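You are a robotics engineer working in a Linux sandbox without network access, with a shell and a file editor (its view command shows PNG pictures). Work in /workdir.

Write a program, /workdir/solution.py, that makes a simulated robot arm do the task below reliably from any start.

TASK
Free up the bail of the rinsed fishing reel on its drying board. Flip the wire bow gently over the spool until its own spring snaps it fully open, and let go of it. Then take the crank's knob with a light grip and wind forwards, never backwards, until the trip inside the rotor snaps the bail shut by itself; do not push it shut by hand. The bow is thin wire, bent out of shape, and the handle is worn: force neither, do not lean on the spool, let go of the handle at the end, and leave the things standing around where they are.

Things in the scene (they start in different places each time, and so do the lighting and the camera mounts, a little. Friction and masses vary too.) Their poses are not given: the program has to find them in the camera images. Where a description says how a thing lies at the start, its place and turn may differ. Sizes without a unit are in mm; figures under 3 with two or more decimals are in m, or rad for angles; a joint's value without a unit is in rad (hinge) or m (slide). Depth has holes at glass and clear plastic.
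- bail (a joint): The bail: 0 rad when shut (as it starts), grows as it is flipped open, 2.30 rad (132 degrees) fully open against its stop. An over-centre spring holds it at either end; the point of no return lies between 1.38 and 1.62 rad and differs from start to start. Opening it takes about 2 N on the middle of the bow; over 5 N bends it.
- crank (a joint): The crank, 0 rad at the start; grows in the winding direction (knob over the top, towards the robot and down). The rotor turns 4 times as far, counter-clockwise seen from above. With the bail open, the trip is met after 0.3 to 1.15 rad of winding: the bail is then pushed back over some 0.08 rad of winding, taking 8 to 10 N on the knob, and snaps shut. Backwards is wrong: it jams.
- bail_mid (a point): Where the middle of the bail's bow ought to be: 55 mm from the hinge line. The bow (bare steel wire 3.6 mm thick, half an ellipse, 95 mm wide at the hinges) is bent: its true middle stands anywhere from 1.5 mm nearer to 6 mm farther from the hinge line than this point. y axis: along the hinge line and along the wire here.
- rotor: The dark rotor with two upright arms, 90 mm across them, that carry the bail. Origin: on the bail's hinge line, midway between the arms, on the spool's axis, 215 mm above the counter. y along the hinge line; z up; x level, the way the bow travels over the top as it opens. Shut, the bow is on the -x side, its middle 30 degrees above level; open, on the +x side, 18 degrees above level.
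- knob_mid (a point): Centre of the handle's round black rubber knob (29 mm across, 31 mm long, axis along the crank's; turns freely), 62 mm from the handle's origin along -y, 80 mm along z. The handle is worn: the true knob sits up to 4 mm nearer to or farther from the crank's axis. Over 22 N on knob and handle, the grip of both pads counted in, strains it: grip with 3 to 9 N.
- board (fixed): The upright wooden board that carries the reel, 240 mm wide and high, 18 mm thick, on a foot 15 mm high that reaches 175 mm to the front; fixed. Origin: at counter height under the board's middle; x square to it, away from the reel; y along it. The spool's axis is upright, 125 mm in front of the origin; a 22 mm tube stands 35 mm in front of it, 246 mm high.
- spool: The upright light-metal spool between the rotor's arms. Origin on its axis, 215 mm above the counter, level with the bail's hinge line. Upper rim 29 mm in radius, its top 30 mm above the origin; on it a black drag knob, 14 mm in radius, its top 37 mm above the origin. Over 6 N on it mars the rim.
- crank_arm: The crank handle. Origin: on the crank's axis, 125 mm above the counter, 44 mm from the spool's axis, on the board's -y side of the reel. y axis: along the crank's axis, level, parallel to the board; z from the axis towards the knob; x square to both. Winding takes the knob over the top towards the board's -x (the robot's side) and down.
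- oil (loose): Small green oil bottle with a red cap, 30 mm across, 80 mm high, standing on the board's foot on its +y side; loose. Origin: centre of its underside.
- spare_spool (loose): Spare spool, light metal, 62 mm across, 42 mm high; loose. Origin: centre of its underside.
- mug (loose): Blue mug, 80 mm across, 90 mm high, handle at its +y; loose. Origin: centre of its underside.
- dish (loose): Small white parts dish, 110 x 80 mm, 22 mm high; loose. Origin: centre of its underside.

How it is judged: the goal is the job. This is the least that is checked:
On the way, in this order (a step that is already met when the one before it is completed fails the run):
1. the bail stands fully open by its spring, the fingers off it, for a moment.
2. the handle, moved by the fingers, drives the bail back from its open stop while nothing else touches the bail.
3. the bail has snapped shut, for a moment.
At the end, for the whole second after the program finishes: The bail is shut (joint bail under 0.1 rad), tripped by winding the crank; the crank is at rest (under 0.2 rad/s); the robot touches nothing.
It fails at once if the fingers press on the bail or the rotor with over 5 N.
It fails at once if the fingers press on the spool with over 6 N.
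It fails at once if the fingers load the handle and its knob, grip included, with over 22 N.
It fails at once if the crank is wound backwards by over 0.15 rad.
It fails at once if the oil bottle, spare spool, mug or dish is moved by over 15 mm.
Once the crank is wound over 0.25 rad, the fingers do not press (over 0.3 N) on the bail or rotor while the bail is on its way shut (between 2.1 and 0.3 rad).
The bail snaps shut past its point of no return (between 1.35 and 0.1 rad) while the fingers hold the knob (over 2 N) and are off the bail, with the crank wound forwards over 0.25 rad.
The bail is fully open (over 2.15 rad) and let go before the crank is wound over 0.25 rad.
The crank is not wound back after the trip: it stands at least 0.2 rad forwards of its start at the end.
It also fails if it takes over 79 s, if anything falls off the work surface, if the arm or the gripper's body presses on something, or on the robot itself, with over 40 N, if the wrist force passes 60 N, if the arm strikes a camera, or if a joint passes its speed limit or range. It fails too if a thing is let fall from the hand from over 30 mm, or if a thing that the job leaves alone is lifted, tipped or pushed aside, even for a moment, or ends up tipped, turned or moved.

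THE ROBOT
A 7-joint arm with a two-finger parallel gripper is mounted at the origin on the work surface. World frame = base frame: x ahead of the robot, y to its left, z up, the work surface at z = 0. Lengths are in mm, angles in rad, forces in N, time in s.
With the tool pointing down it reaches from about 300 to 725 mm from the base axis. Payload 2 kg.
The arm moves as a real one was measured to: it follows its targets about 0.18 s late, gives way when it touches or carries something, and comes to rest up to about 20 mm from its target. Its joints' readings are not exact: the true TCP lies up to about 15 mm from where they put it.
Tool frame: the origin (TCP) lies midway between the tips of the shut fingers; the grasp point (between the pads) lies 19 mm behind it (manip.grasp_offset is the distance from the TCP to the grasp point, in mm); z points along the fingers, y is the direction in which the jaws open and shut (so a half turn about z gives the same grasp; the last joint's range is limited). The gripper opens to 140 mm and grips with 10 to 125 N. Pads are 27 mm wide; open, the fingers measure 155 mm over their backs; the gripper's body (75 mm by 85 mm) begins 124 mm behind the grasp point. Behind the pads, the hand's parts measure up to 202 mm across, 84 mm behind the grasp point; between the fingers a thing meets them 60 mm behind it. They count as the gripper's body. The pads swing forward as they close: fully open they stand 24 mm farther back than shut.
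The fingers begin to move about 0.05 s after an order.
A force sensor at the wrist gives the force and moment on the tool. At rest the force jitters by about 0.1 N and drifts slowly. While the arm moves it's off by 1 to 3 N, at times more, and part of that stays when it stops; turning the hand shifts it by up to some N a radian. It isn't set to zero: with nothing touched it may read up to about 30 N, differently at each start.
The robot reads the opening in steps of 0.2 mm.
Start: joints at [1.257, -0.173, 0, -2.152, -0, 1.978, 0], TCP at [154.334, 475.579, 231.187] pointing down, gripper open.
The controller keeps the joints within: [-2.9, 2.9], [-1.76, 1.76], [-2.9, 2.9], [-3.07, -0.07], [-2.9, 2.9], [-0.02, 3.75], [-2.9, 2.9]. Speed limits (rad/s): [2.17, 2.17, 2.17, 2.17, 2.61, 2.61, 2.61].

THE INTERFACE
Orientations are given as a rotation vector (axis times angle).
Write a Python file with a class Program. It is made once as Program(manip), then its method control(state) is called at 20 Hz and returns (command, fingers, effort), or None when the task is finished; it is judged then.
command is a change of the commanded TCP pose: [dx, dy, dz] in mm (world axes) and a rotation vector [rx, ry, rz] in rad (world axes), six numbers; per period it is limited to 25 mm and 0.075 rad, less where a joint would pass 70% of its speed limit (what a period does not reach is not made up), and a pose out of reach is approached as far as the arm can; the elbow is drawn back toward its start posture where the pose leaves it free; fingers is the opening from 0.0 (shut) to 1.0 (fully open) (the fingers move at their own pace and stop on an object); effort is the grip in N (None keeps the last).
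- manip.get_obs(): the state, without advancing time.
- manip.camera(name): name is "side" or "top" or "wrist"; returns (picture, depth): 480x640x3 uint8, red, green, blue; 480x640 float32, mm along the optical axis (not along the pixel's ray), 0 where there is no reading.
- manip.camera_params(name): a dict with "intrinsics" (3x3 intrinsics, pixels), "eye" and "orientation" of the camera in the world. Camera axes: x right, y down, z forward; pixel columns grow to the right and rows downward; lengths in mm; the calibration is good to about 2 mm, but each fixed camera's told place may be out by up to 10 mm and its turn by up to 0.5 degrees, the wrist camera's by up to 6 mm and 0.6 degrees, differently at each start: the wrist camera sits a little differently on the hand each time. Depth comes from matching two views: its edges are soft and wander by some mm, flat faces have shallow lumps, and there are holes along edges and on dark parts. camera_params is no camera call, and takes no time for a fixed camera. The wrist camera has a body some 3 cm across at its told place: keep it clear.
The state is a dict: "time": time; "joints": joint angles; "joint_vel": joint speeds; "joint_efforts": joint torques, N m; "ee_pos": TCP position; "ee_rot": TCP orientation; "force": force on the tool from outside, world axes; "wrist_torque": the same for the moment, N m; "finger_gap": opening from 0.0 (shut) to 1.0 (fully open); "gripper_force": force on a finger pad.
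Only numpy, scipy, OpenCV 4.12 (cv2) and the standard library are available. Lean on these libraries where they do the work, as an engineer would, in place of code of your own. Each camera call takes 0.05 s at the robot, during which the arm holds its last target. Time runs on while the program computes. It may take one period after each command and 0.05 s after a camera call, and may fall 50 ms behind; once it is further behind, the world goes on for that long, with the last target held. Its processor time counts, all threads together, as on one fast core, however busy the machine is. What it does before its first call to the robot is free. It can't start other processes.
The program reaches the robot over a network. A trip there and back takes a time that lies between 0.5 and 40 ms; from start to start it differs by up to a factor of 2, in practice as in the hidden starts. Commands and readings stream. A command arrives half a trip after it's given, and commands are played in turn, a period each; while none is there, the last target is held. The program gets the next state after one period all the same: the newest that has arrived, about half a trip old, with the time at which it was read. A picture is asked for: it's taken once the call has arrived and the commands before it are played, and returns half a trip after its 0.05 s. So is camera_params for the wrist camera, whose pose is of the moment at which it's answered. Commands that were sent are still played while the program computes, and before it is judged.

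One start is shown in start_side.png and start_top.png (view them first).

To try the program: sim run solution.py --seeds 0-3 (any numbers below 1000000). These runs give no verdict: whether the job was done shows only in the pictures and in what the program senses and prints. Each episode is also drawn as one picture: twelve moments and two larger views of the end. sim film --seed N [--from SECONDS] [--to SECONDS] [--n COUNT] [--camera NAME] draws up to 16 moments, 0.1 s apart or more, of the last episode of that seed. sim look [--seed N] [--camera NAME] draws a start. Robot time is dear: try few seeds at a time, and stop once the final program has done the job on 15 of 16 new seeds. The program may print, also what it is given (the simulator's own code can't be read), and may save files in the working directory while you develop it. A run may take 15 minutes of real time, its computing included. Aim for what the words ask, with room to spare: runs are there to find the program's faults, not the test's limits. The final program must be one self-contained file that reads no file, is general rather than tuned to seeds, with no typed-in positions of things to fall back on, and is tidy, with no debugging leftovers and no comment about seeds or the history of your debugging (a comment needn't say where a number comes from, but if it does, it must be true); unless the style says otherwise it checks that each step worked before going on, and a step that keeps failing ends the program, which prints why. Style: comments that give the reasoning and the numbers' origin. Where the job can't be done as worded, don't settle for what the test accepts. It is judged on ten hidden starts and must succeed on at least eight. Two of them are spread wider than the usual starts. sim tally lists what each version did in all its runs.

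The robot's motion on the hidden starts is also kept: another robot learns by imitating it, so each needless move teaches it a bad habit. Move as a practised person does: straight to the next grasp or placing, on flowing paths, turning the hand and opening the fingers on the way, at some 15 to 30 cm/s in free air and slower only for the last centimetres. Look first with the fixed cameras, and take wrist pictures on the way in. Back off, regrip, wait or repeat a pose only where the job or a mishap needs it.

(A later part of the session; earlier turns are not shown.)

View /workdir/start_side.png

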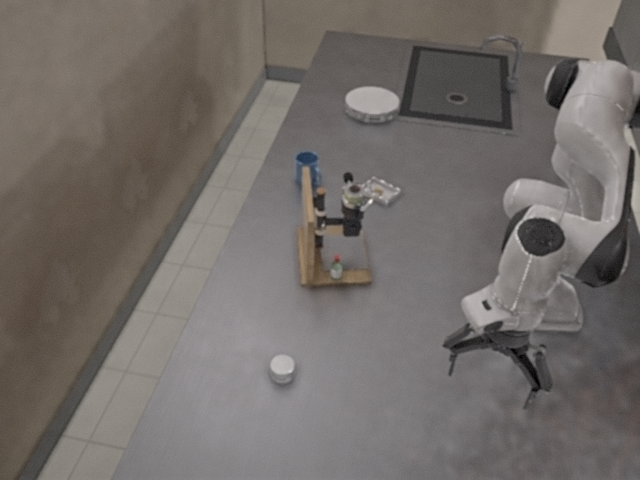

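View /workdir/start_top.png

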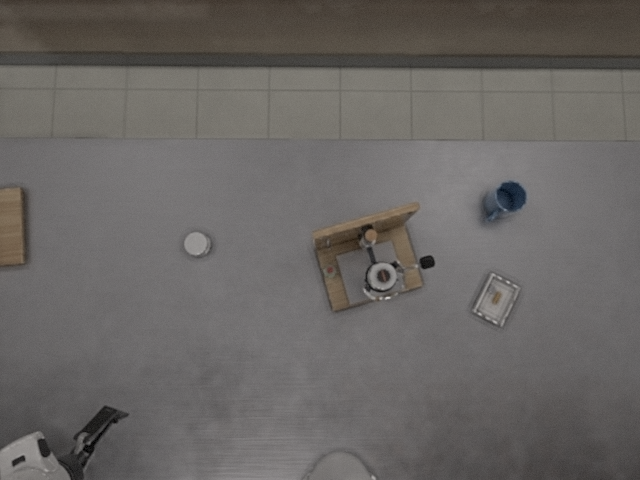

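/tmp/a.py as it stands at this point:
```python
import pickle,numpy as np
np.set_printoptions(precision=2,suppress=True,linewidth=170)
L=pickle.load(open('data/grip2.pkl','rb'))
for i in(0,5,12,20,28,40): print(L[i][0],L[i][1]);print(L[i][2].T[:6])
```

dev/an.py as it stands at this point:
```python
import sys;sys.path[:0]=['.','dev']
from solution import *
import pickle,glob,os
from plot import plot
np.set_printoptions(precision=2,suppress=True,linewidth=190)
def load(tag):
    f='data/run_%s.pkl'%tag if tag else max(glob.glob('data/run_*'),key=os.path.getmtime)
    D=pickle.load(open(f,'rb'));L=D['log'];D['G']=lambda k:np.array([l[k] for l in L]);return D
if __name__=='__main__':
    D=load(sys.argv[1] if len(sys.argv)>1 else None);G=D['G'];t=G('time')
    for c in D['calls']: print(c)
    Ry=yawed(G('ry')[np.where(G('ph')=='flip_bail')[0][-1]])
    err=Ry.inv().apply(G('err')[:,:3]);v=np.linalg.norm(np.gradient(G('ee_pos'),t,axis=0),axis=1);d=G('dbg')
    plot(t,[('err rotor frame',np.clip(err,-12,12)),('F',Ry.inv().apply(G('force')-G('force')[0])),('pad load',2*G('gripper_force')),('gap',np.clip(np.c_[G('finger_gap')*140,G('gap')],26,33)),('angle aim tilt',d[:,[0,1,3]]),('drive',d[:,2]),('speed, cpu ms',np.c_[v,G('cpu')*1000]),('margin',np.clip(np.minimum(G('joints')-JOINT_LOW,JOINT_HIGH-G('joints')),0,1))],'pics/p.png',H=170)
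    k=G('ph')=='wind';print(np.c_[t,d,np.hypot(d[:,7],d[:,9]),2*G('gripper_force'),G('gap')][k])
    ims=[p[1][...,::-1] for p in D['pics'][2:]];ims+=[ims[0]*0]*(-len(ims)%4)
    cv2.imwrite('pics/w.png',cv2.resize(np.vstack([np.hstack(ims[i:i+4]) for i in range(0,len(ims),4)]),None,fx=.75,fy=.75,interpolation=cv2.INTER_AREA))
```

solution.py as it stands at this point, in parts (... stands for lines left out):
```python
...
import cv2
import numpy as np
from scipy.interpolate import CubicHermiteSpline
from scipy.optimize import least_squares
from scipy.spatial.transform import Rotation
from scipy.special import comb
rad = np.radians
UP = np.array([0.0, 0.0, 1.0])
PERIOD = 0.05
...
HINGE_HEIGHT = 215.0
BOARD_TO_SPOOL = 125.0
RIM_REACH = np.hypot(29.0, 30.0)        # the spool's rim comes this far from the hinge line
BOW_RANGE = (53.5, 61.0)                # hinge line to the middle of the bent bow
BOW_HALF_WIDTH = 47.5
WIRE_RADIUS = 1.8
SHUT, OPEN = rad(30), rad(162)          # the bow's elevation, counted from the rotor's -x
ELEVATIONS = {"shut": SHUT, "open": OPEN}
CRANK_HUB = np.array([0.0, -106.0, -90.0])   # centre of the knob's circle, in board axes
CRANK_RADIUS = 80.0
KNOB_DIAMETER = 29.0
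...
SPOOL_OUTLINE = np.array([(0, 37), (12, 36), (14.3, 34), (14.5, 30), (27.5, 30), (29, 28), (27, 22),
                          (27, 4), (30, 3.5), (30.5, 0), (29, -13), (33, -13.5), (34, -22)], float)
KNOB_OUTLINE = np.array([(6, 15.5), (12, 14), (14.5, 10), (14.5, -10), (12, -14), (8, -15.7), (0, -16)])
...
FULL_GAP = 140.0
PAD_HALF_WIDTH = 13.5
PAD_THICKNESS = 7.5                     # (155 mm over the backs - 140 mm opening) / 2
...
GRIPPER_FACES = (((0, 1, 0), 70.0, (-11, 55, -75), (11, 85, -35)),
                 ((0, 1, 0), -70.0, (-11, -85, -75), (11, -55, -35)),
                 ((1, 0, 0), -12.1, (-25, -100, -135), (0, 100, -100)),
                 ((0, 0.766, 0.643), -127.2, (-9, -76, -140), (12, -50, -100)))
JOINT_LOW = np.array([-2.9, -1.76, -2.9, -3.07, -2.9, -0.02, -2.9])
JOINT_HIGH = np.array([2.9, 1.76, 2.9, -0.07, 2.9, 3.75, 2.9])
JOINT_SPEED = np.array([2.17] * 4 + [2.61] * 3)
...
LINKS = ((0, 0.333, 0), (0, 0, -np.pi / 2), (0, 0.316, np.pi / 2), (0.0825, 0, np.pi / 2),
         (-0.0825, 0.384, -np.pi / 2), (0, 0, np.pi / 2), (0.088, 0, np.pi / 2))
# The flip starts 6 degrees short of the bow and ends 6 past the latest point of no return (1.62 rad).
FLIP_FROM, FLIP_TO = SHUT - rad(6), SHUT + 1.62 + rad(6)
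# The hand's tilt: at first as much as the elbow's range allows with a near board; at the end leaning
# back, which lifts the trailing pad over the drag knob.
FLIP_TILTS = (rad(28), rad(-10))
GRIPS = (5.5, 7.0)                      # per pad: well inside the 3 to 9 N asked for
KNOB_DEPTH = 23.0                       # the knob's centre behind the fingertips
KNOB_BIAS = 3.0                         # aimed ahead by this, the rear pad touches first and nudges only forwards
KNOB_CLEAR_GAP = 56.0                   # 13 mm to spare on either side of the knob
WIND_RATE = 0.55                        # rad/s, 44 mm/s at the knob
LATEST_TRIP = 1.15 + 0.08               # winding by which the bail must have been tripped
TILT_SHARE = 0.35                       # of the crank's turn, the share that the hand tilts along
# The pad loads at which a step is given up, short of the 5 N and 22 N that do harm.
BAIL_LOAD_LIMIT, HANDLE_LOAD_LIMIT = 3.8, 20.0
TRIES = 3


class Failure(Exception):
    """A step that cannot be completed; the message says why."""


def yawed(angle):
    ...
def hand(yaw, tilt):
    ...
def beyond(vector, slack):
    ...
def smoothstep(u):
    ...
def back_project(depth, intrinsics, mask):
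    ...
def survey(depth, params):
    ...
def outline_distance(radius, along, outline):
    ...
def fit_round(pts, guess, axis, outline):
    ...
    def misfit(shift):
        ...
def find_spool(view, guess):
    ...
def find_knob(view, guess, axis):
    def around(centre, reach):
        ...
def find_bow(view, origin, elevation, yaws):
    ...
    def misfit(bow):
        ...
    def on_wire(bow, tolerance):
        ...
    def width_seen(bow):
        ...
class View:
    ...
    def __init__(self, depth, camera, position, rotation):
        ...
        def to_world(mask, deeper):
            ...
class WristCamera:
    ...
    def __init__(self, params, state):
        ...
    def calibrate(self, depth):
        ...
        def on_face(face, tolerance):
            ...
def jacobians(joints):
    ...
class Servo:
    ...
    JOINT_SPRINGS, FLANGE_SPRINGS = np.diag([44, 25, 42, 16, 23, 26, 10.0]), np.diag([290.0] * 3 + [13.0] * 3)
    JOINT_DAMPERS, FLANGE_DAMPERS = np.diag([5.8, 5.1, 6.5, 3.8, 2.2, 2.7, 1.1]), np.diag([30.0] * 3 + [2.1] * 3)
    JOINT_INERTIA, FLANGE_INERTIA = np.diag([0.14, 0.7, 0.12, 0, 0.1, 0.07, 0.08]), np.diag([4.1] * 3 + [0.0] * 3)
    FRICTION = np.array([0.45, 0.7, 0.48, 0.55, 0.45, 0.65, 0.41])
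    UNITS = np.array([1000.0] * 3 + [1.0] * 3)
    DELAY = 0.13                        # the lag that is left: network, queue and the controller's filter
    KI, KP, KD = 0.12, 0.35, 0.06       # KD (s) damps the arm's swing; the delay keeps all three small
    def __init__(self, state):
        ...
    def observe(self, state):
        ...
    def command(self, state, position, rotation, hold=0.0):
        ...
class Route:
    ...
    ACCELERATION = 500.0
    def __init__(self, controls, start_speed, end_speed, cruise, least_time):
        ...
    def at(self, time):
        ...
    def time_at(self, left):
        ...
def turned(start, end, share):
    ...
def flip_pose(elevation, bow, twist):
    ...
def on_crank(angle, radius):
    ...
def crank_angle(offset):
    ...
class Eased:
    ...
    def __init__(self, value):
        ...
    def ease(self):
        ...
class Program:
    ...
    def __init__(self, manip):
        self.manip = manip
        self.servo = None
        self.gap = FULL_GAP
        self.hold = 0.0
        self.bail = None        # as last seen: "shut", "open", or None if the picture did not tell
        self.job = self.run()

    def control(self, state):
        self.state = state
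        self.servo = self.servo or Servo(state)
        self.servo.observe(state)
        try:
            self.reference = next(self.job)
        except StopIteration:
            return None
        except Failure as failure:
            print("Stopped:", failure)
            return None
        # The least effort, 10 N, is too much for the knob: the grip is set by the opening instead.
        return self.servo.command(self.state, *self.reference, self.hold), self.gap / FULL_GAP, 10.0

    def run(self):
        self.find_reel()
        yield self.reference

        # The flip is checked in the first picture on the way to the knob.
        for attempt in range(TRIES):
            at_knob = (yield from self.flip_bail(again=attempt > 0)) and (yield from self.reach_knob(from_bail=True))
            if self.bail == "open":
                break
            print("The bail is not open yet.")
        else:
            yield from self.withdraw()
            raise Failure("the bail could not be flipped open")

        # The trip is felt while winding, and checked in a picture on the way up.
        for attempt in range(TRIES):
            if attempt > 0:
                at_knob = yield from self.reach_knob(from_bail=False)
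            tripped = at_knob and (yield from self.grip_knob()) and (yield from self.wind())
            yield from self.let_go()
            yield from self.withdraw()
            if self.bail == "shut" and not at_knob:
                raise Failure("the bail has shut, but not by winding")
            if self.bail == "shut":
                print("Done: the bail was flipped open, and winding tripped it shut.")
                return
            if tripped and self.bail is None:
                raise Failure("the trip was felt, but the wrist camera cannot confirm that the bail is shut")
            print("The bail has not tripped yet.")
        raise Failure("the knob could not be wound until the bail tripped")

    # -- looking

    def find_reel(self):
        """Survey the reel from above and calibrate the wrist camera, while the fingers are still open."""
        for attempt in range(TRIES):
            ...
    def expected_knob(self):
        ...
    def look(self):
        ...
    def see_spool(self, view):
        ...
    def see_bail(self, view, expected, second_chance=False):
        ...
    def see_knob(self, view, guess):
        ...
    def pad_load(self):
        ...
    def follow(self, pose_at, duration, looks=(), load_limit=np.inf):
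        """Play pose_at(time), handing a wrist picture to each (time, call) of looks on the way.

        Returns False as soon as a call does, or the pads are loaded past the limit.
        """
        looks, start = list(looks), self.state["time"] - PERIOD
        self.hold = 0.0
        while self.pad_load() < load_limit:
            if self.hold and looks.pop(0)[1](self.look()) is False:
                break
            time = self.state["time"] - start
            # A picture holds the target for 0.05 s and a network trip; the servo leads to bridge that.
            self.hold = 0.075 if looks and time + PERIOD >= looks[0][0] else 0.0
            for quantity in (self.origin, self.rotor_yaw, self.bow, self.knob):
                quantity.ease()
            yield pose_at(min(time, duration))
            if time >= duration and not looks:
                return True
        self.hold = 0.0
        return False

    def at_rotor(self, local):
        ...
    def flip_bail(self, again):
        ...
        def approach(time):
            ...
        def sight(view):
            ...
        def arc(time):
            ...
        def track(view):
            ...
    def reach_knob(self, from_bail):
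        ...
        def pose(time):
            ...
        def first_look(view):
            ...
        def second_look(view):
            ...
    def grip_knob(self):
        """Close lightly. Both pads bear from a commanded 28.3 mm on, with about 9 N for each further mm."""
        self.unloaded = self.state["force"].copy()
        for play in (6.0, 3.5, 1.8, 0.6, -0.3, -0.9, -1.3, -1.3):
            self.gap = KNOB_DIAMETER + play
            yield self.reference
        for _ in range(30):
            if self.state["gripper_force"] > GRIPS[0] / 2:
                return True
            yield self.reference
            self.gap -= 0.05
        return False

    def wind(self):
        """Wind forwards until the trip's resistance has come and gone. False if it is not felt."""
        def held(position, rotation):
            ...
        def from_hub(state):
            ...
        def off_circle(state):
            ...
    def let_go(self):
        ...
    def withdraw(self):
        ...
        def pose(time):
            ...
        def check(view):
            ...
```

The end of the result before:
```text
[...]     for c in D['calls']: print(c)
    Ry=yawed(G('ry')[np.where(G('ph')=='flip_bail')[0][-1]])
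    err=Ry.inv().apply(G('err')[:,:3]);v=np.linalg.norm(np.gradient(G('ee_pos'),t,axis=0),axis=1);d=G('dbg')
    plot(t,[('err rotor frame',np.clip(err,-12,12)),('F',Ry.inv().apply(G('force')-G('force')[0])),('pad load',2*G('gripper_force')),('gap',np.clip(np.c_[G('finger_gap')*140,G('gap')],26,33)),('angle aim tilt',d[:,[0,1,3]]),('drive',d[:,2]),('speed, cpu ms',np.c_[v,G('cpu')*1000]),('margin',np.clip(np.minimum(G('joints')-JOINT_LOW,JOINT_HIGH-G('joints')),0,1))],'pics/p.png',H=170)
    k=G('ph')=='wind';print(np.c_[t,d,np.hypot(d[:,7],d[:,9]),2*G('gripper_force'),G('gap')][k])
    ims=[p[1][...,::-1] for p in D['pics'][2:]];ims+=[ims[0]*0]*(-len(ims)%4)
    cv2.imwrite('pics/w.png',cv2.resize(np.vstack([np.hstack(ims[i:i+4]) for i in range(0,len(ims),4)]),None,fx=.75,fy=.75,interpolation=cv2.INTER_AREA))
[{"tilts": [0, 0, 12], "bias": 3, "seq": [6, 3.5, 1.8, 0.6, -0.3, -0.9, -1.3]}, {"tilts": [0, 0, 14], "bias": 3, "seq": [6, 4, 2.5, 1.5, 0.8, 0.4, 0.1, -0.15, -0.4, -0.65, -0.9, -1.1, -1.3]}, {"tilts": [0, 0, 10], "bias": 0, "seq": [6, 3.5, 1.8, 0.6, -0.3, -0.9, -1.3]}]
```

```bash
cd /workdir && cp solution.py dev/solution_v9.py && python3 - <<'E'
s=open('solution.py').read()
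def rep(a,b):
    global s
    assert s.count(a)==1,a
    s=s.replace(a,b)
rep('KNOB_BIAS = 3.0                         #','KNOB_BIAS = 1.5                         #')
rep('''        """Close lightly. Both pads bear from a commanded 28.3 mm on, with about 9 N for each further mm."""
        self.unloaded = self.state["force"].copy()
        for play in (6.0, 3.5, 1.8, 0.6, -0.3, -0.9, -1.3, -1.3):
            self.gap = KNOB_DIAMETER + play
            yield self.reference
        for _ in range(30):
            if self.state["gripper_force"] > GRIPS[0] / 2:
                return True
''','''        """Close lightly. Both pads bear from a commanded 28.3 mm on, with about 9 N for each further mm.

        The last 2 mm are closed at about 5 mm/s: a knob that is clamped while the first pad is
        still pushing it briskly along can jump in the pads and be strained.
        """
        self.unloaded = self.state["force"].copy()
        for play in (6.0, 4.0, 2.5, 1.5, 0.8, 0.4, 0.1, -0.15, -0.4, -0.65, -0.9, -1.1, -1.3, -1.3):
            self.gap = KNOB_DIAMETER + play
            yield self.reference
            if self.pad_load() > HANDLE_LOAD_LIMIT:
                return False
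        for _ in range(30):
            if self.state["gripper_force"] > GRIPS[0] / 2:
                return True
''')
rep('''# The pad loads at which a step is given up, short of the 5 N and 22 N that do harm.
BAIL_LOAD_LIMIT, HANDLE_LOAD_LIMIT = 3.8, 20.0
''','''BAIL_HARM, HANDLE_HARM = 5.0, 22.0      # the loads that bend the bow and strain the handle
BAIL_LOAD_LIMIT, HANDLE_LOAD_LIMIT = 3.8, 20.0      # short of those, a step is given up
''')
rep('''        self.hold = 0.0
        self.bail = None        # as''','''        self.hold = 0.0
        self.peak_load = 0.0    # on the pads, in the present half of the job
        self.bail = None        # as''')
rep('''        self.servo.observe(state)
        try:''','''        self.servo.observe(state)
        self.peak_load = max(self.peak_load, self.pad_load())
        try:''')
rep('''            raise Failure("the bail could not be flipped open")
''','''            raise Failure("the bail could not be flipped open")
        self.report("The bail is flipped open", BAIL_HARM)
''')
rep('''                print("Done: the bail was flipped open, and winding tripped it shut.")
                return
''','''                self.report("Winding has tripped the bail shut", HANDLE_HARM)
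                return
''')
rep('''        raise Failure("the knob could not be wound until the bail tripped")
''','''        raise Failure("the knob could not be wound until the bail tripped")

    def report(self, result, harm):
        verdict = "within" if self.peak_load <= harm else "OVER"
        print(f"{result}; the pads bore up to {self.peak_load:.1f} N, {verdict} the {harm:.0f} N allowed.")
        self.peak_load = 0.0
''')
open('solution.py','w').write(s)
E
sim run dev/dbg.py --seeds 8 ; sim run dev/dbg.py --seeds 10; sim run dev/dbg.py --seeds 6; python3 dev/sum.py 3
```

```text
seed 8: ran (14.37 s)
  peaks (forces smoothed over 0.04 s; joint_speed as a share of its limit): {'wrist_N': 11.71, 'joint_speed': 0.43}
  printed:
    The bail is flipped open; the pads bore up to 1.4 N, within the 5 N allowed.
    Winding has tripped the bail shut; the pads bore up to 13.7 N, within the 22 N allowed.
    log 503_125 t 13.0417
seed 8 drawn, picture: /workdir/pics/film_33_8.png
1 run
seed 10: ran (15.09 s)
  peaks (forces smoothed over 0.04 s; joint_speed as a share of its limit): {'wrist_N': 10.72, 'joint_speed': 0.39}
  printed:
    The bail is flipped open; the pads bore up to 1.3 N, within the 5 N allowed.
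    Winding has tripped the bail shut; the pads bore up to 13.0 N, within the 22 N allowed.
    log 487_-62 t 13.7583
seed 10 drawn, picture: /workdir/pics/film_34_10.png
1 run
seed 6: ran (14.17 s)
  peaks (forces smoothed over 0.04 s; joint_speed as a share of its limit): {'wrist_N': 11.27, 'joint_speed': 0.34}
  printed:
    The bail is flipped open; the pads bore up to 1.2 N, within the 5 N allowed.
    Winding has tripped the bail shut; the pads bore up to 13.9 N, within the 22 N allowed.
    log 512_34 t 12.8417
seed 6 drawn, picture: /workdir/pics/film_35_6.png
1 run
503_125  yaw  -0 rot  33 c0  -8 bow 53.5| flipF 1.4 clear 5.7 ovl 2.9 snap 107 end 128| stray 0.0 gripFx 1.7| trip 0.46 end 0.97 back 0.001 drive 11.5 load 13.7 m  9 wd 0.0| mg 0.29 j4 q3 0.7 T 12.9 None: []
487_-62  yaw -33 rot -21 c0 -11 bow 57.2| flipF 1.3 clear 8.3 ovl 5.5 snap 119 end 128| stray 0.0 gripFx 1.7| trip 0.97 end 1.35 back 0.002 drive 10.7 load 13.0 m 29 wd 0.0| mg 0.18 j4 q3 0.3 T 13.6 None: []
512_34   yaw -10 rot   9 c0 -14 bow 59.2| flipF 1.2 clear 8.1 ovl 5.9 snap 113 end 128| stray 0.0 gripFx 1.6| trip 0.51 end 0.97 back 0.002 drive 11.9 load 13.9 m  6 wd 0.0| mg 0.20 j4 q3 0.5 T 12.7 None: []
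```

```bash
cd /workdir && cat > dev/clamp.py <<'E'
import sys;sys.path[:0]=['.','dev']
from an import *
for f in sorted(glob.glob('data/run_*'),key=os.path.getmtime)[-int(sys.argv[1]):]:
    D=load(f[9:-4]);G=D['G'];ph=G('ph');i=np.where(ph=='grip_knob')[0];i=np.arange(i[0],i[-1]+7);B=yawed(G('by')[0])
    p=B.inv().apply(G('ee_pos')[i]-G('ee_pos')[i[0]]);F=B.inv().apply(G('force')[i]-G('force')[i[0]])
    print(f);print(' gap',G('finger_gap')[i]*140);print(' load',2*G('gripper_force')[i]);print(' y',p[:,1]);print(' Fx',F[:,0]);print(' Fy',F[:,1])
E
python3 dev/clamp.py 3
```

View /workdir/pics/film_34_10.png

```text
data/run_503_125.pkl
 gap [37.98 37.98 36.11 33.63 31.93 30.84 30.07 29.6  29.29 28.98 28.67 28.52 28.21 28.05 27.9  27.9  27.9  27.9  27.9  27.9 ]
 load [ 0.    0.    0.    0.    0.    0.04  0.87  1.5   1.83  2.05  2.07  2.13  4.17  6.84  9.75 10.33 10.49 10.61 10.64 10.75]
 y [ 0.   -0.14 -0.28 -0.34 -0.36 -0.33 -0.29 -0.36 -0.47 -0.53 -0.5  -0.46 -0.43 -0.47 -0.49 -0.48 -0.46 -0.45 -0.45 -0.41]
 Fx [ 0.    0.06 -0.45 -0.05 -0.47 -0.27  0.53  1.58  1.67  1.9   1.77  1.81  1.7   1.67  1.63  1.66  1.61  1.6   1.77  2.28]
 Fy [ 0.   -0.25 -0.05 -0.05 -0.09 -0.12 -0.25 -0.33 -0.04  0.09  0.04 -0.12 -0.38 -0.24 -0.1  -0.2  -0.28 -0.32  0.43 -0.02]
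data/run_487_-62.pkl
 gap [37.98 37.98 36.11 33.63 31.93 30.84 30.07 29.6  29.14 28.98 28.67 28.52 28.21 28.05 27.9  27.9  27.9  27.9  27.9  27.9 ]
 load [ 0.    0.    0.    0.    0.    0.    0.    0.53  0.89  1.19  1.45  1.82  4.04  6.73  9.67 10.25 10.42 10.54 10.63 10.72]
 y [ 0.    0.11 -0.   -0.29 -0.59 -0.83 -0.93 -0.9  -0.93 -0.98 -1.04 -1.09 -1.07 -1.04 -1.01 -0.97 -0.94 -0.91 -0.93 -0.98]
 Fx [ 0.    0.1   0.1   0.28 -0.01  0.19  0.01  0.49  1.07  1.22  1.48  1.7   1.67  1.7   1.77  1.9   1.9   1.88  2.21  2.56]
 Fy [ 0.   -0.11  0.18 -0.09 -0.12 -0.36 -0.25 -0.42 -0.29 -0.37 -0.24 -0.3  -0.23 -0.28 -0.41 -0.3  -0.29 -0.39 -0.21 -0.32]
data/run_512_34.pkl
 gap [37.98 37.98 36.11 33.63 31.93 30.84 30.07 29.6  29.29 28.98 28.67 28.52 28.21 28.05 27.9  27.9  27.9  27.9  27.9  27.9 ]
 load [ 0.    0.    0.    0.    0.    0.3   1.48  1.92  2.08  2.04  2.03  1.8   3.95  6.7   9.64 10.22 10.4  10.54 10.55 10.71]
 y [ 0.   -0.12 -0.36 -0.63 -0.86 -1.   -1.04 -1.07 -1.1  -1.12 -1.12 -1.1  -0.99 -0.93 -1.   -1.02 -0.98 -0.95 -0.94 -0.82]
 Fx [0.   0.16 0.51 0.24 0.1  0.42 1.76 2.18 2.39 2.25 2.19 2.09 1.71 1.6  1.49 1.6  1.6  1.9  1.92 2.57]
 Fy [ 0.   -0.12 -0.08 -0.23 -0.19 -0.01 -0.3  -0.43 -0.2  -0.19 -0.24  0.02 -0.36 -0.51 -0.41 -0.31 -0.36 -0.39  0.27 -0.1 ]
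```

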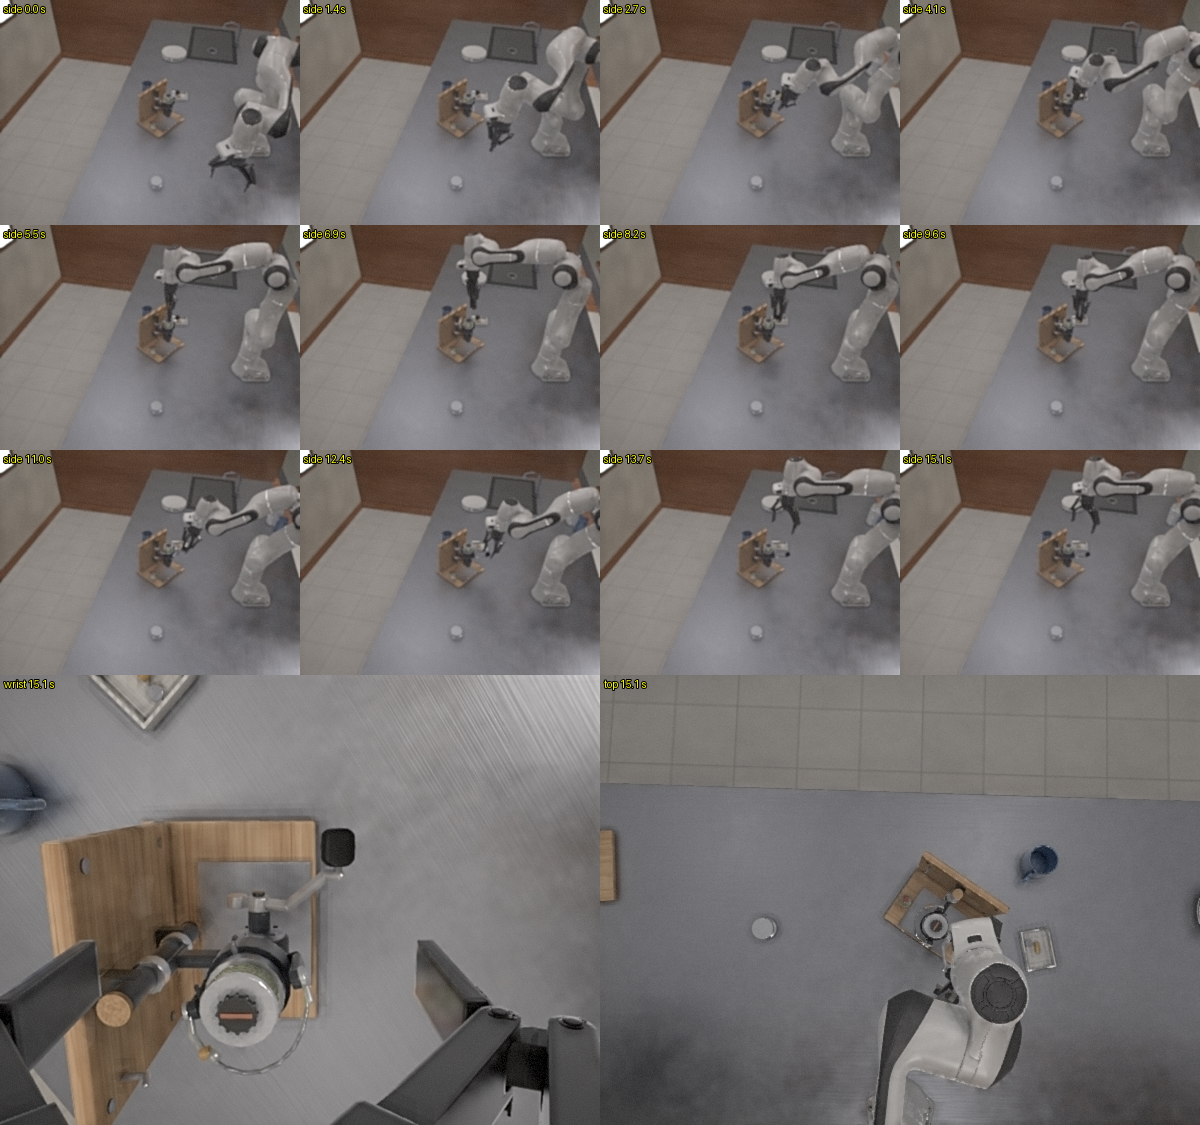

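```bash
cd /workdir && sed -i 's/The last 2 mm are closed at about 5 mm\/s/The last 2 mm are closed at about 6 mm\/s/' solution.py && python3 -m pyflakes solution.py 2>/dev/null; awk 'length>120' solution.py | wc -l; md5sum solution.py; sim run solution.py --seeds 100-103
```

```text
0
51c1b1a22bcde6d5f40efc8d3fd3a5ce  solution.py
seed 100: ran (14.92 s, 0.05 s of it while the program computed)
  peaks (forces smoothed over 0.04 s; joint_speed as a share of its limit): {'wrist_N': 10.93, 'joint_speed': 0.39}
  printed:
    The bail is flipped open; the pads bore up to 1.2 N, within the 5 N allowed.
    Winding has tripped the bail shut; the pads bore up to 13.9 N, within the 22 N allowed.
seed 101: ran (14.9 s)
  peaks (forces smoothed over 0.04 s; joint_speed as a share of its limit): {'wrist_N': 12.01, 'joint_speed': 0.4}
  printed:
    The bail is flipped open; the pads bore up to 1.4 N, within the 5 N allowed.
    Winding has tripped the bail shut; the pads bore up to 14.7 N, within the 22 N allowed.
seed 102: ran (14.39 s)
  peaks (forces smoothed over 0.04 s; joint_speed as a share of its limit): {'wrist_N': 11.97, 'joint_speed': 0.45}
  printed:
    The bail is flipped open; the pads bore up to 1.4 N, within the 5 N allowed.
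    Winding has tripped the bail shut; the pads bore up to 13.7 N, within the 22 N allowed.
seed 103: ran (15.05 s)
  peaks (forces smoothed over 0.04 s; joint_speed as a share of its limit): {'wrist_N': 10.93, 'joint_speed': 0.45}
  printed:
    The bail is flipped open; the pads bore up to 1.5 N, within the 5 N allowed.
    Winding has tripped the bail shut; the pads bore up to 14.4 N, within the 22 N allowed.
seed 100 drawn, picture: /workdir/pics/film_39_100.png
seed 101 drawn, picture: /workdir/pics/film_39_101.png
seed 102 drawn, picture: /workdir/pics/film_39_102.png
seed 103 drawn, picture: /workdir/pics/film_39_103.png
4 run
```

```bash
cd /workdir && sim run solution.py --seeds 104-107
```

```text
seed 104: ran (14.5 s, 0.06 s of it while the program computed)
  peaks (forces smoothed over 0.04 s; joint_speed as a share of its limit): {'wrist_N': 11.32, 'joint_speed': 0.39}
  printed:
    The bail is flipped open; the pads bore up to 1.3 N, within the 5 N allowed.
    Winding has tripped the bail shut; the pads bore up to 14.1 N, within the 22 N allowed.
seed 105: ran (14.52 s, 0.05 s of it while the program computed)
  peaks (forces smoothed over 0.04 s; joint_speed as a share of its limit): {'wrist_N': 11.29, 'joint_speed': 0.41}
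  printed:
    The bail is flipped open; the pads bore up to 1.4 N, within the 5 N allowed.
    Winding has tripped the bail shut; the pads bore up to 14.1 N, within the 22 N allowed.
seed 106: ran (15.41 s, 0.05 s of it while the program computed)
  peaks (forces smoothed over 0.04 s; joint_speed as a share of its limit): {'wrist_N': 12.55, 'joint_speed': 0.32}
  printed:
    The bail is flipped open; the pads bore up to 1.3 N, within the 5 N allowed.
    Winding has tripped the bail shut; the pads bore up to 14.1 N, within the 22 N allowed.
seed 107: ran (15.55 s, 0.05 s of it while the program computed)
  peaks (forces smoothed over 0.04 s; joint_speed as a share of its limit): {'wrist_N': 11.59, 'joint_speed': 0.44}
  printed:
    The bail is flipped open; the pads bore up to 1.3 N, within the 5 N allowed.
    Winding has tripped the bail shut; the pads bore up to 13.2 N, within the 22 N allowed.
seed 104 drawn, picture: /workdir/pics/film_43_104.png
seed 105 drawn, picture: /workdir/pics/film_43_105.png
seed 106 drawn, picture: /workdir/pics/film_43_106.png
seed 107 drawn, picture: /workdir/pics/film_43_107.png
4 run
```

```bash
cd /workdir && cat > dev/ends.py <<'E'
import sys,glob,cv2,numpy as np,os
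T=[]
for s in range(int(sys.argv[1]),int(sys.argv[2])+1):
    im=cv2.imread(max(glob.glob('pics/film_*_%d.png'%s),key=os.path.getmtime))[675:,:600];im=cv2.resize(im,(480,360),interpolation=cv2.INTER_AREA)
    cv2.putText(im,str(s),(400,25),0,.8,(0,255,255),2);T.append(im)
T+=[T[0]*0]*(-len(T)%4);cv2.imwrite('pics/ends.png',np.vstack([np.hstack(T[i:i+4]) for i in range(0,len(T),4)]))
E
python3 dev/ends.py 100 107; sim film --seed 107 --from 3.4 --to 13.9 --n 16 --camera wrist
```

View /workdir/pics/ends.png

```text
picture: /workdir/pics/part_4_107.png
```

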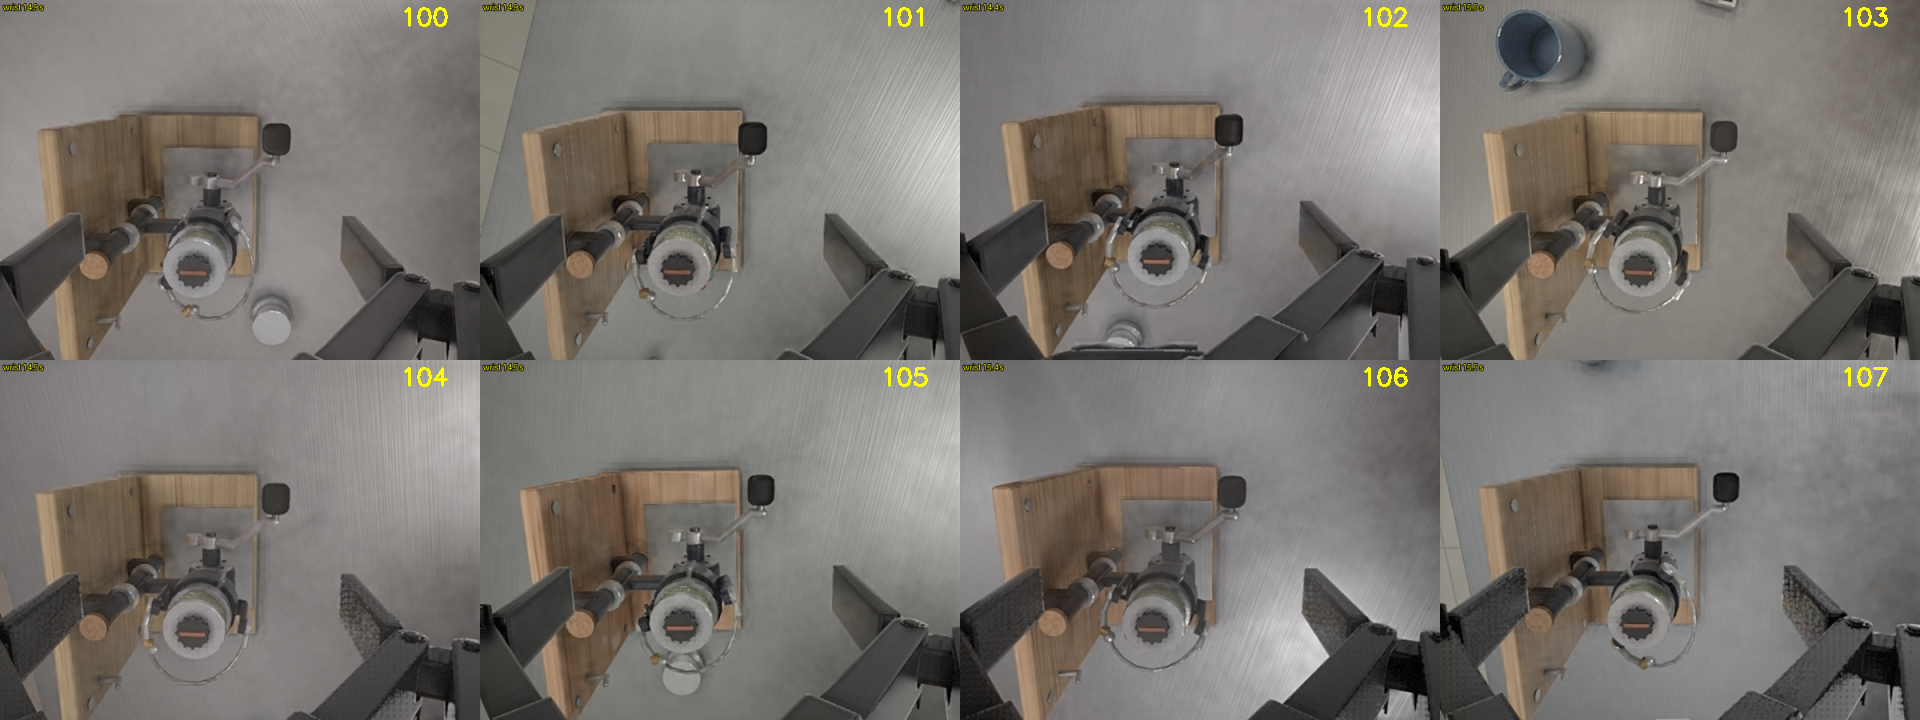

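View /workdir/pics/part_4_107.png

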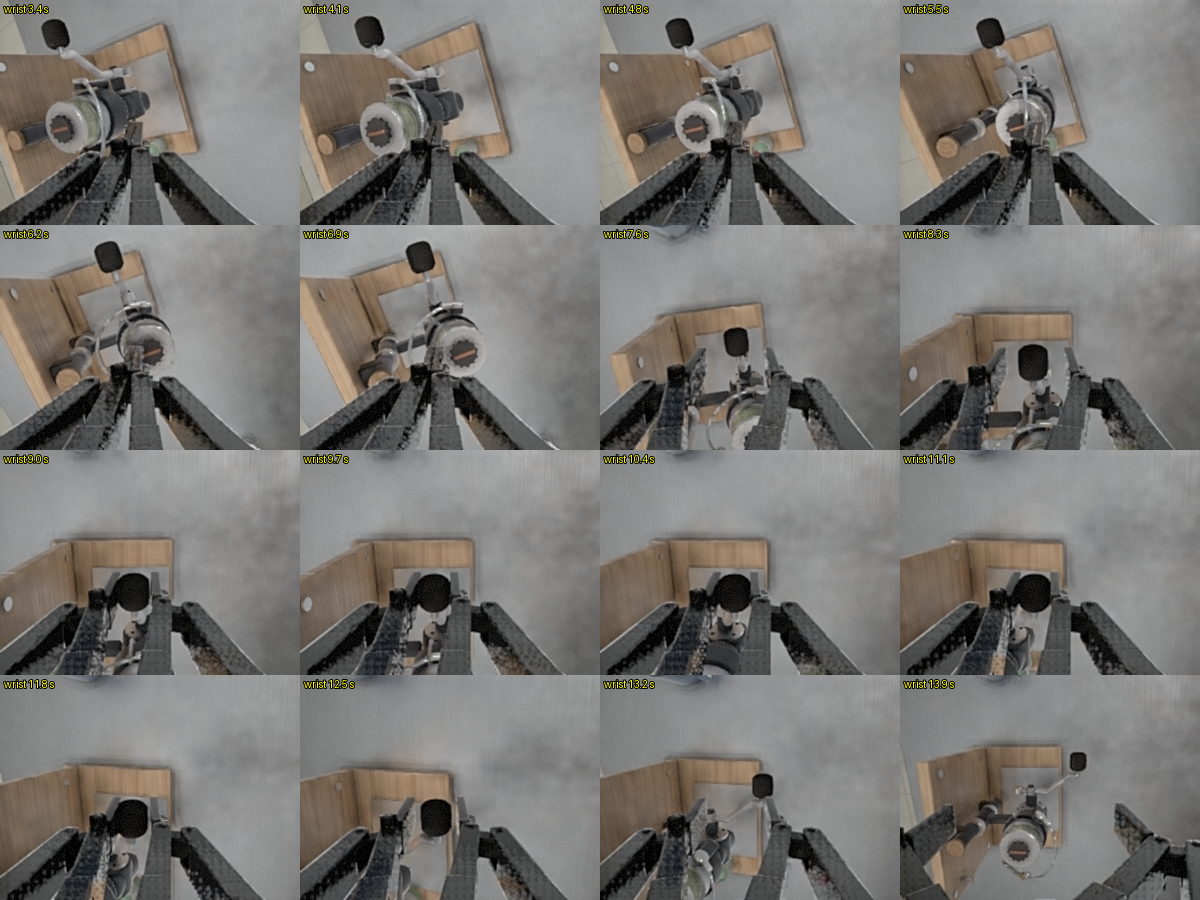

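```bash
cd /workdir && sim run solution.py --seeds 108-111
```

```text
seed 108: ran (14.81 s, 0.05 s of it while the program computed)
  peaks (forces smoothed over 0.04 s; joint_speed as a share of its limit): {'wrist_N': 10.91, 'joint_speed': 0.39}
  printed:
    The bail is flipped open; the pads bore up to 1.3 N, within the 5 N allowed.
    Winding has tripped the bail shut; the pads bore up to 13.4 N, within the 22 N allowed.
seed 109: ran (14.3 s)
  peaks (forces smoothed over 0.04 s; joint_speed as a share of its limit): {'wrist_N': 11.84, 'joint_speed': 0.5}
  printed:
    The bail is flipped open; the pads bore up to 1.4 N, within the 5 N allowed.
    Winding has tripped the bail shut; the pads bore up to 14.2 N, within the 22 N allowed.
seed 110: ran (15.05 s, 0.05 s of it while the program computed)
  peaks (forces smoothed over 0.04 s; joint_speed as a share of its limit): {'wrist_N': 10.99, 'joint_speed': 0.42}
  printed:
    The bail is flipped open; the pads bore up to 1.3 N, within the 5 N allowed.
    Winding has tripped the bail shut; the pads bore up to 13.0 N, within the 22 N allowed.
seed 111: ran (14.75 s)
  peaks (forces smoothed over 0.04 s; joint_speed as a share of its limit): {'wrist_N': 10.58, 'joint_speed': 0.43}
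  printed:
    The bail is flipped open; the pads bore up to 1.3 N, within the 5 N allowed.
    Winding has tripped the bail shut; the pads bore up to 13.9 N, within the 22 N allowed.
seed 108 drawn, picture: /workdir/pics/film_47_108.png
seed 109 drawn, picture: /workdir/pics/film_47_109.png
seed 110 drawn, picture: /workdir/pics/film_47_110.png
seed 111 drawn, picture: /workdir/pics/film_47_111.png
4 run
```

```bash
cd /workdir && sim run solution.py --seeds 112-115; python3 dev/ends.py 108 115; sim tally | tail -6; md5sum solution.py
```

View /workdir/pics/ends.png

```text
seed 112: ran (14.44 s)
  peaks (forces smoothed over 0.04 s; joint_speed as a share of its limit): {'wrist_N': 11.65, 'joint_speed': 0.37}
  printed:
    The bail is flipped open; the pads bore up to 1.4 N, within the 5 N allowed.
    Winding has tripped the bail shut; the pads bore up to 14.0 N, within the 22 N allowed.
seed 113: ran (14.74 s)
  peaks (forces smoothed over 0.04 s; joint_speed as a share of its limit): {'wrist_N': 11.36, 'joint_speed': 0.41}
  printed:
    The bail is flipped open; the pads bore up to 2.2 N, within the 5 N allowed.
    Winding has tripped the bail shut; the pads bore up to 14.2 N, within the 22 N allowed.
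seed 114: ran (15.6 s)
  peaks (forces smoothed over 0.04 s; joint_speed as a share of its limit): {'wrist_N': 11.69, 'joint_speed': 0.39}
  printed:
    The bail is flipped open; the pads bore up to 2.4 N, within the 5 N allowed.
    Winding has tripped the bail shut; the pads bore up to 13.8 N, within the 22 N allowed.
seed 115: ran (14.7 s)
  peaks (forces smoothed over 0.04 s; joint_speed as a share of its limit): {'wrist_N': 11.45, 'joint_speed': 0.41}
  printed:
    The bail is flipped open; the pads bore up to 1.3 N, within the 5 N allowed.
    Winding has tripped the bail shut; the pads bore up to 14.7 N, within the 22 N allowed.
seed 112 drawn, picture: /workdir/pics/film_51_112.png
seed 113 drawn, picture: /workdir/pics/film_51_113.png
seed 114 drawn, picture: /workdir/pics/film_51_114.png
seed 115 drawn, picture: /workdir/pics/film_51_115.png
4 run
version 10, dev/grip.py: 1 runs, on seeds 10; peak wrist force 27 N, highest fall 0 mm, largest shift of a thing to be left alone 0 mm
version 11, dev/grip.py: 1 runs, on seeds 10; peak wrist force 42 N, highest fall 0 mm, largest shift of a thing to be left alone 0 mm
version 12, dev/grip.py: 1 runs, on seeds 10; peak wrist force 46 N, highest fall 0 mm, largest shift of a thing to be left alone 0 mm
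version 13, dev/grip2.py: 1 runs, on seeds 10; peak wrist force 3 N, highest fall 0 mm, largest shift of a thing to be left alone 0 mm
version 14, dev/grip2.py: 1 runs, on seeds 10; peak wrist force 16 N, highest fall 0 mm, largest shift of a thing to be left alone 0 mm
version 15, solution.py as it stands: 16 runs, on seeds 100-115; peak wrist force 13 N, highest fall 0 mm, largest shift of a thing to be left alone 0 mm
51c1b1a22bcde6d5f40efc8d3fd3a5ce  solution.py
```

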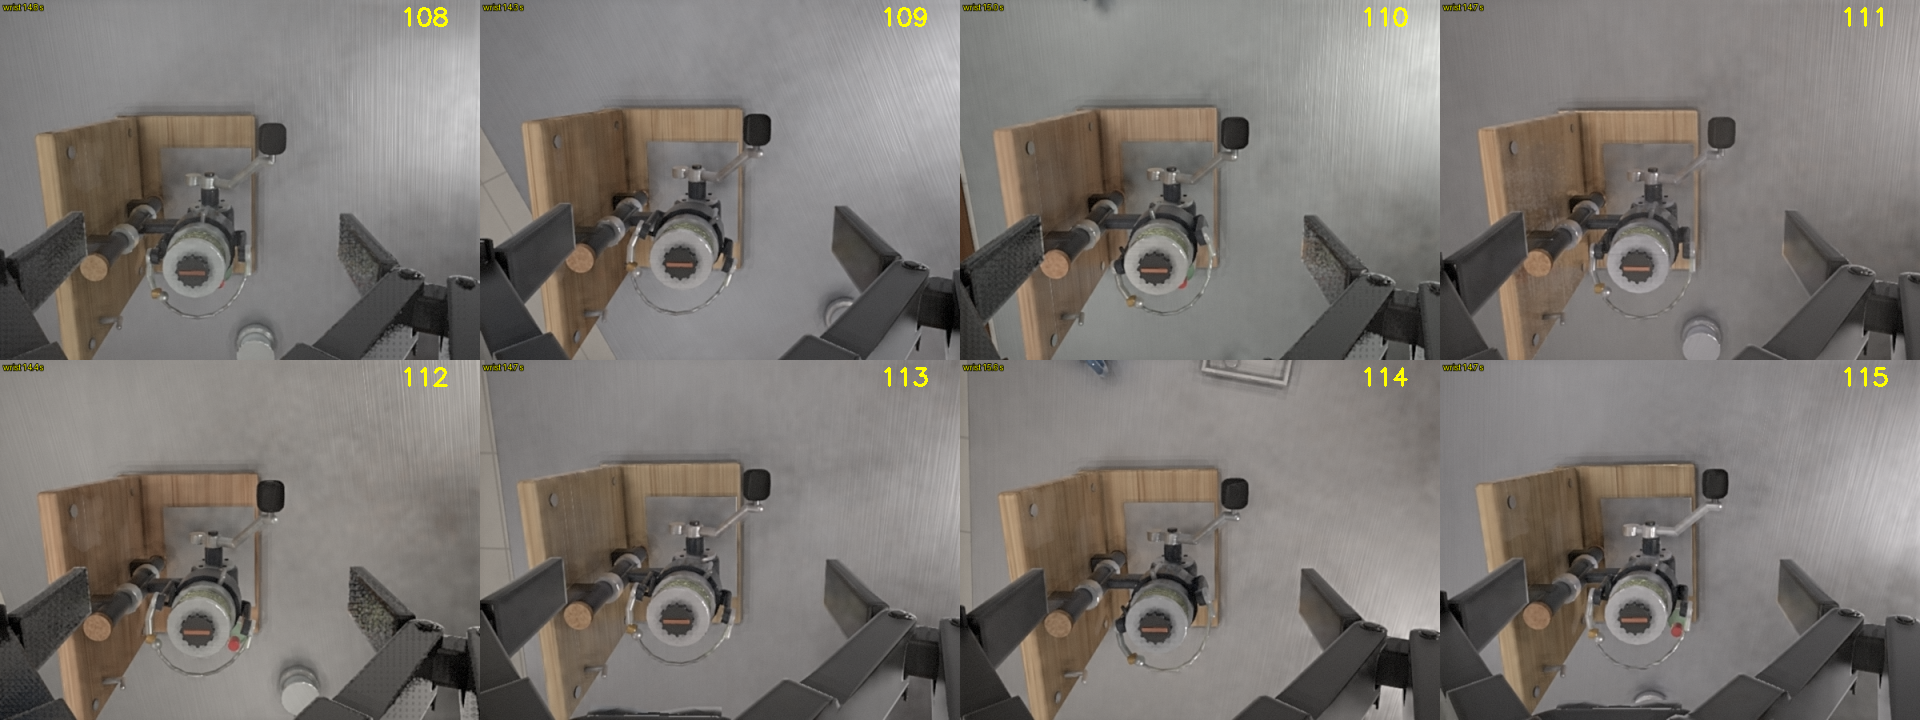

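```bash
cd /workdir && sim film --seed 114 --from 3.4 --to 7.2 --n 16 --camera wrist; grep -n -i "seed\|debug\|open(" solution.py; grep -n "^import\|^from" solution.py
```

```text
picture: /workdir/pics/part_5_114.png
7:import cv2
8:import numpy as np
9:from scipy.interpolate import CubicHermiteSpline
10:from scipy.optimize import least_squares
11:from scipy.spatial.transform import Rotation
12:from scipy.special import comb
```

View /workdir/pics/part_5_114.png

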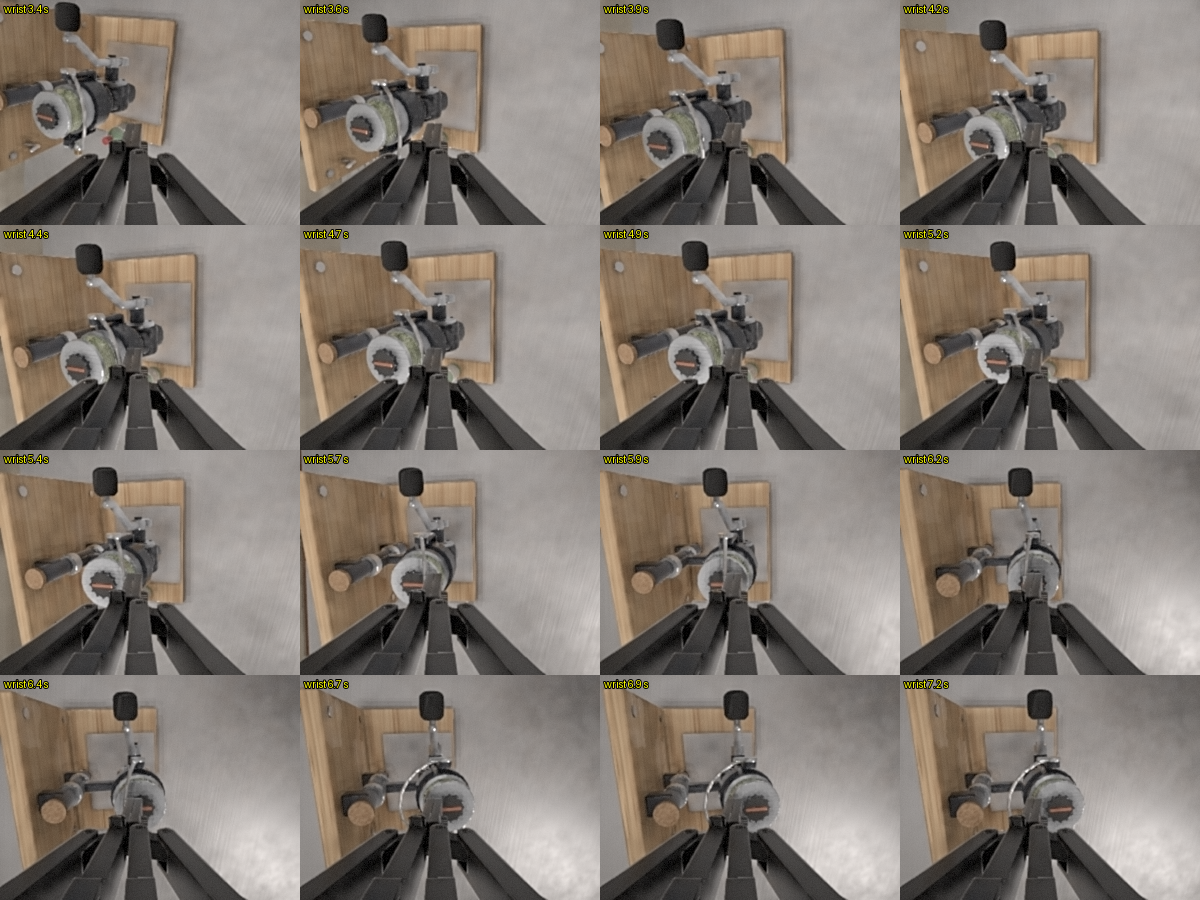

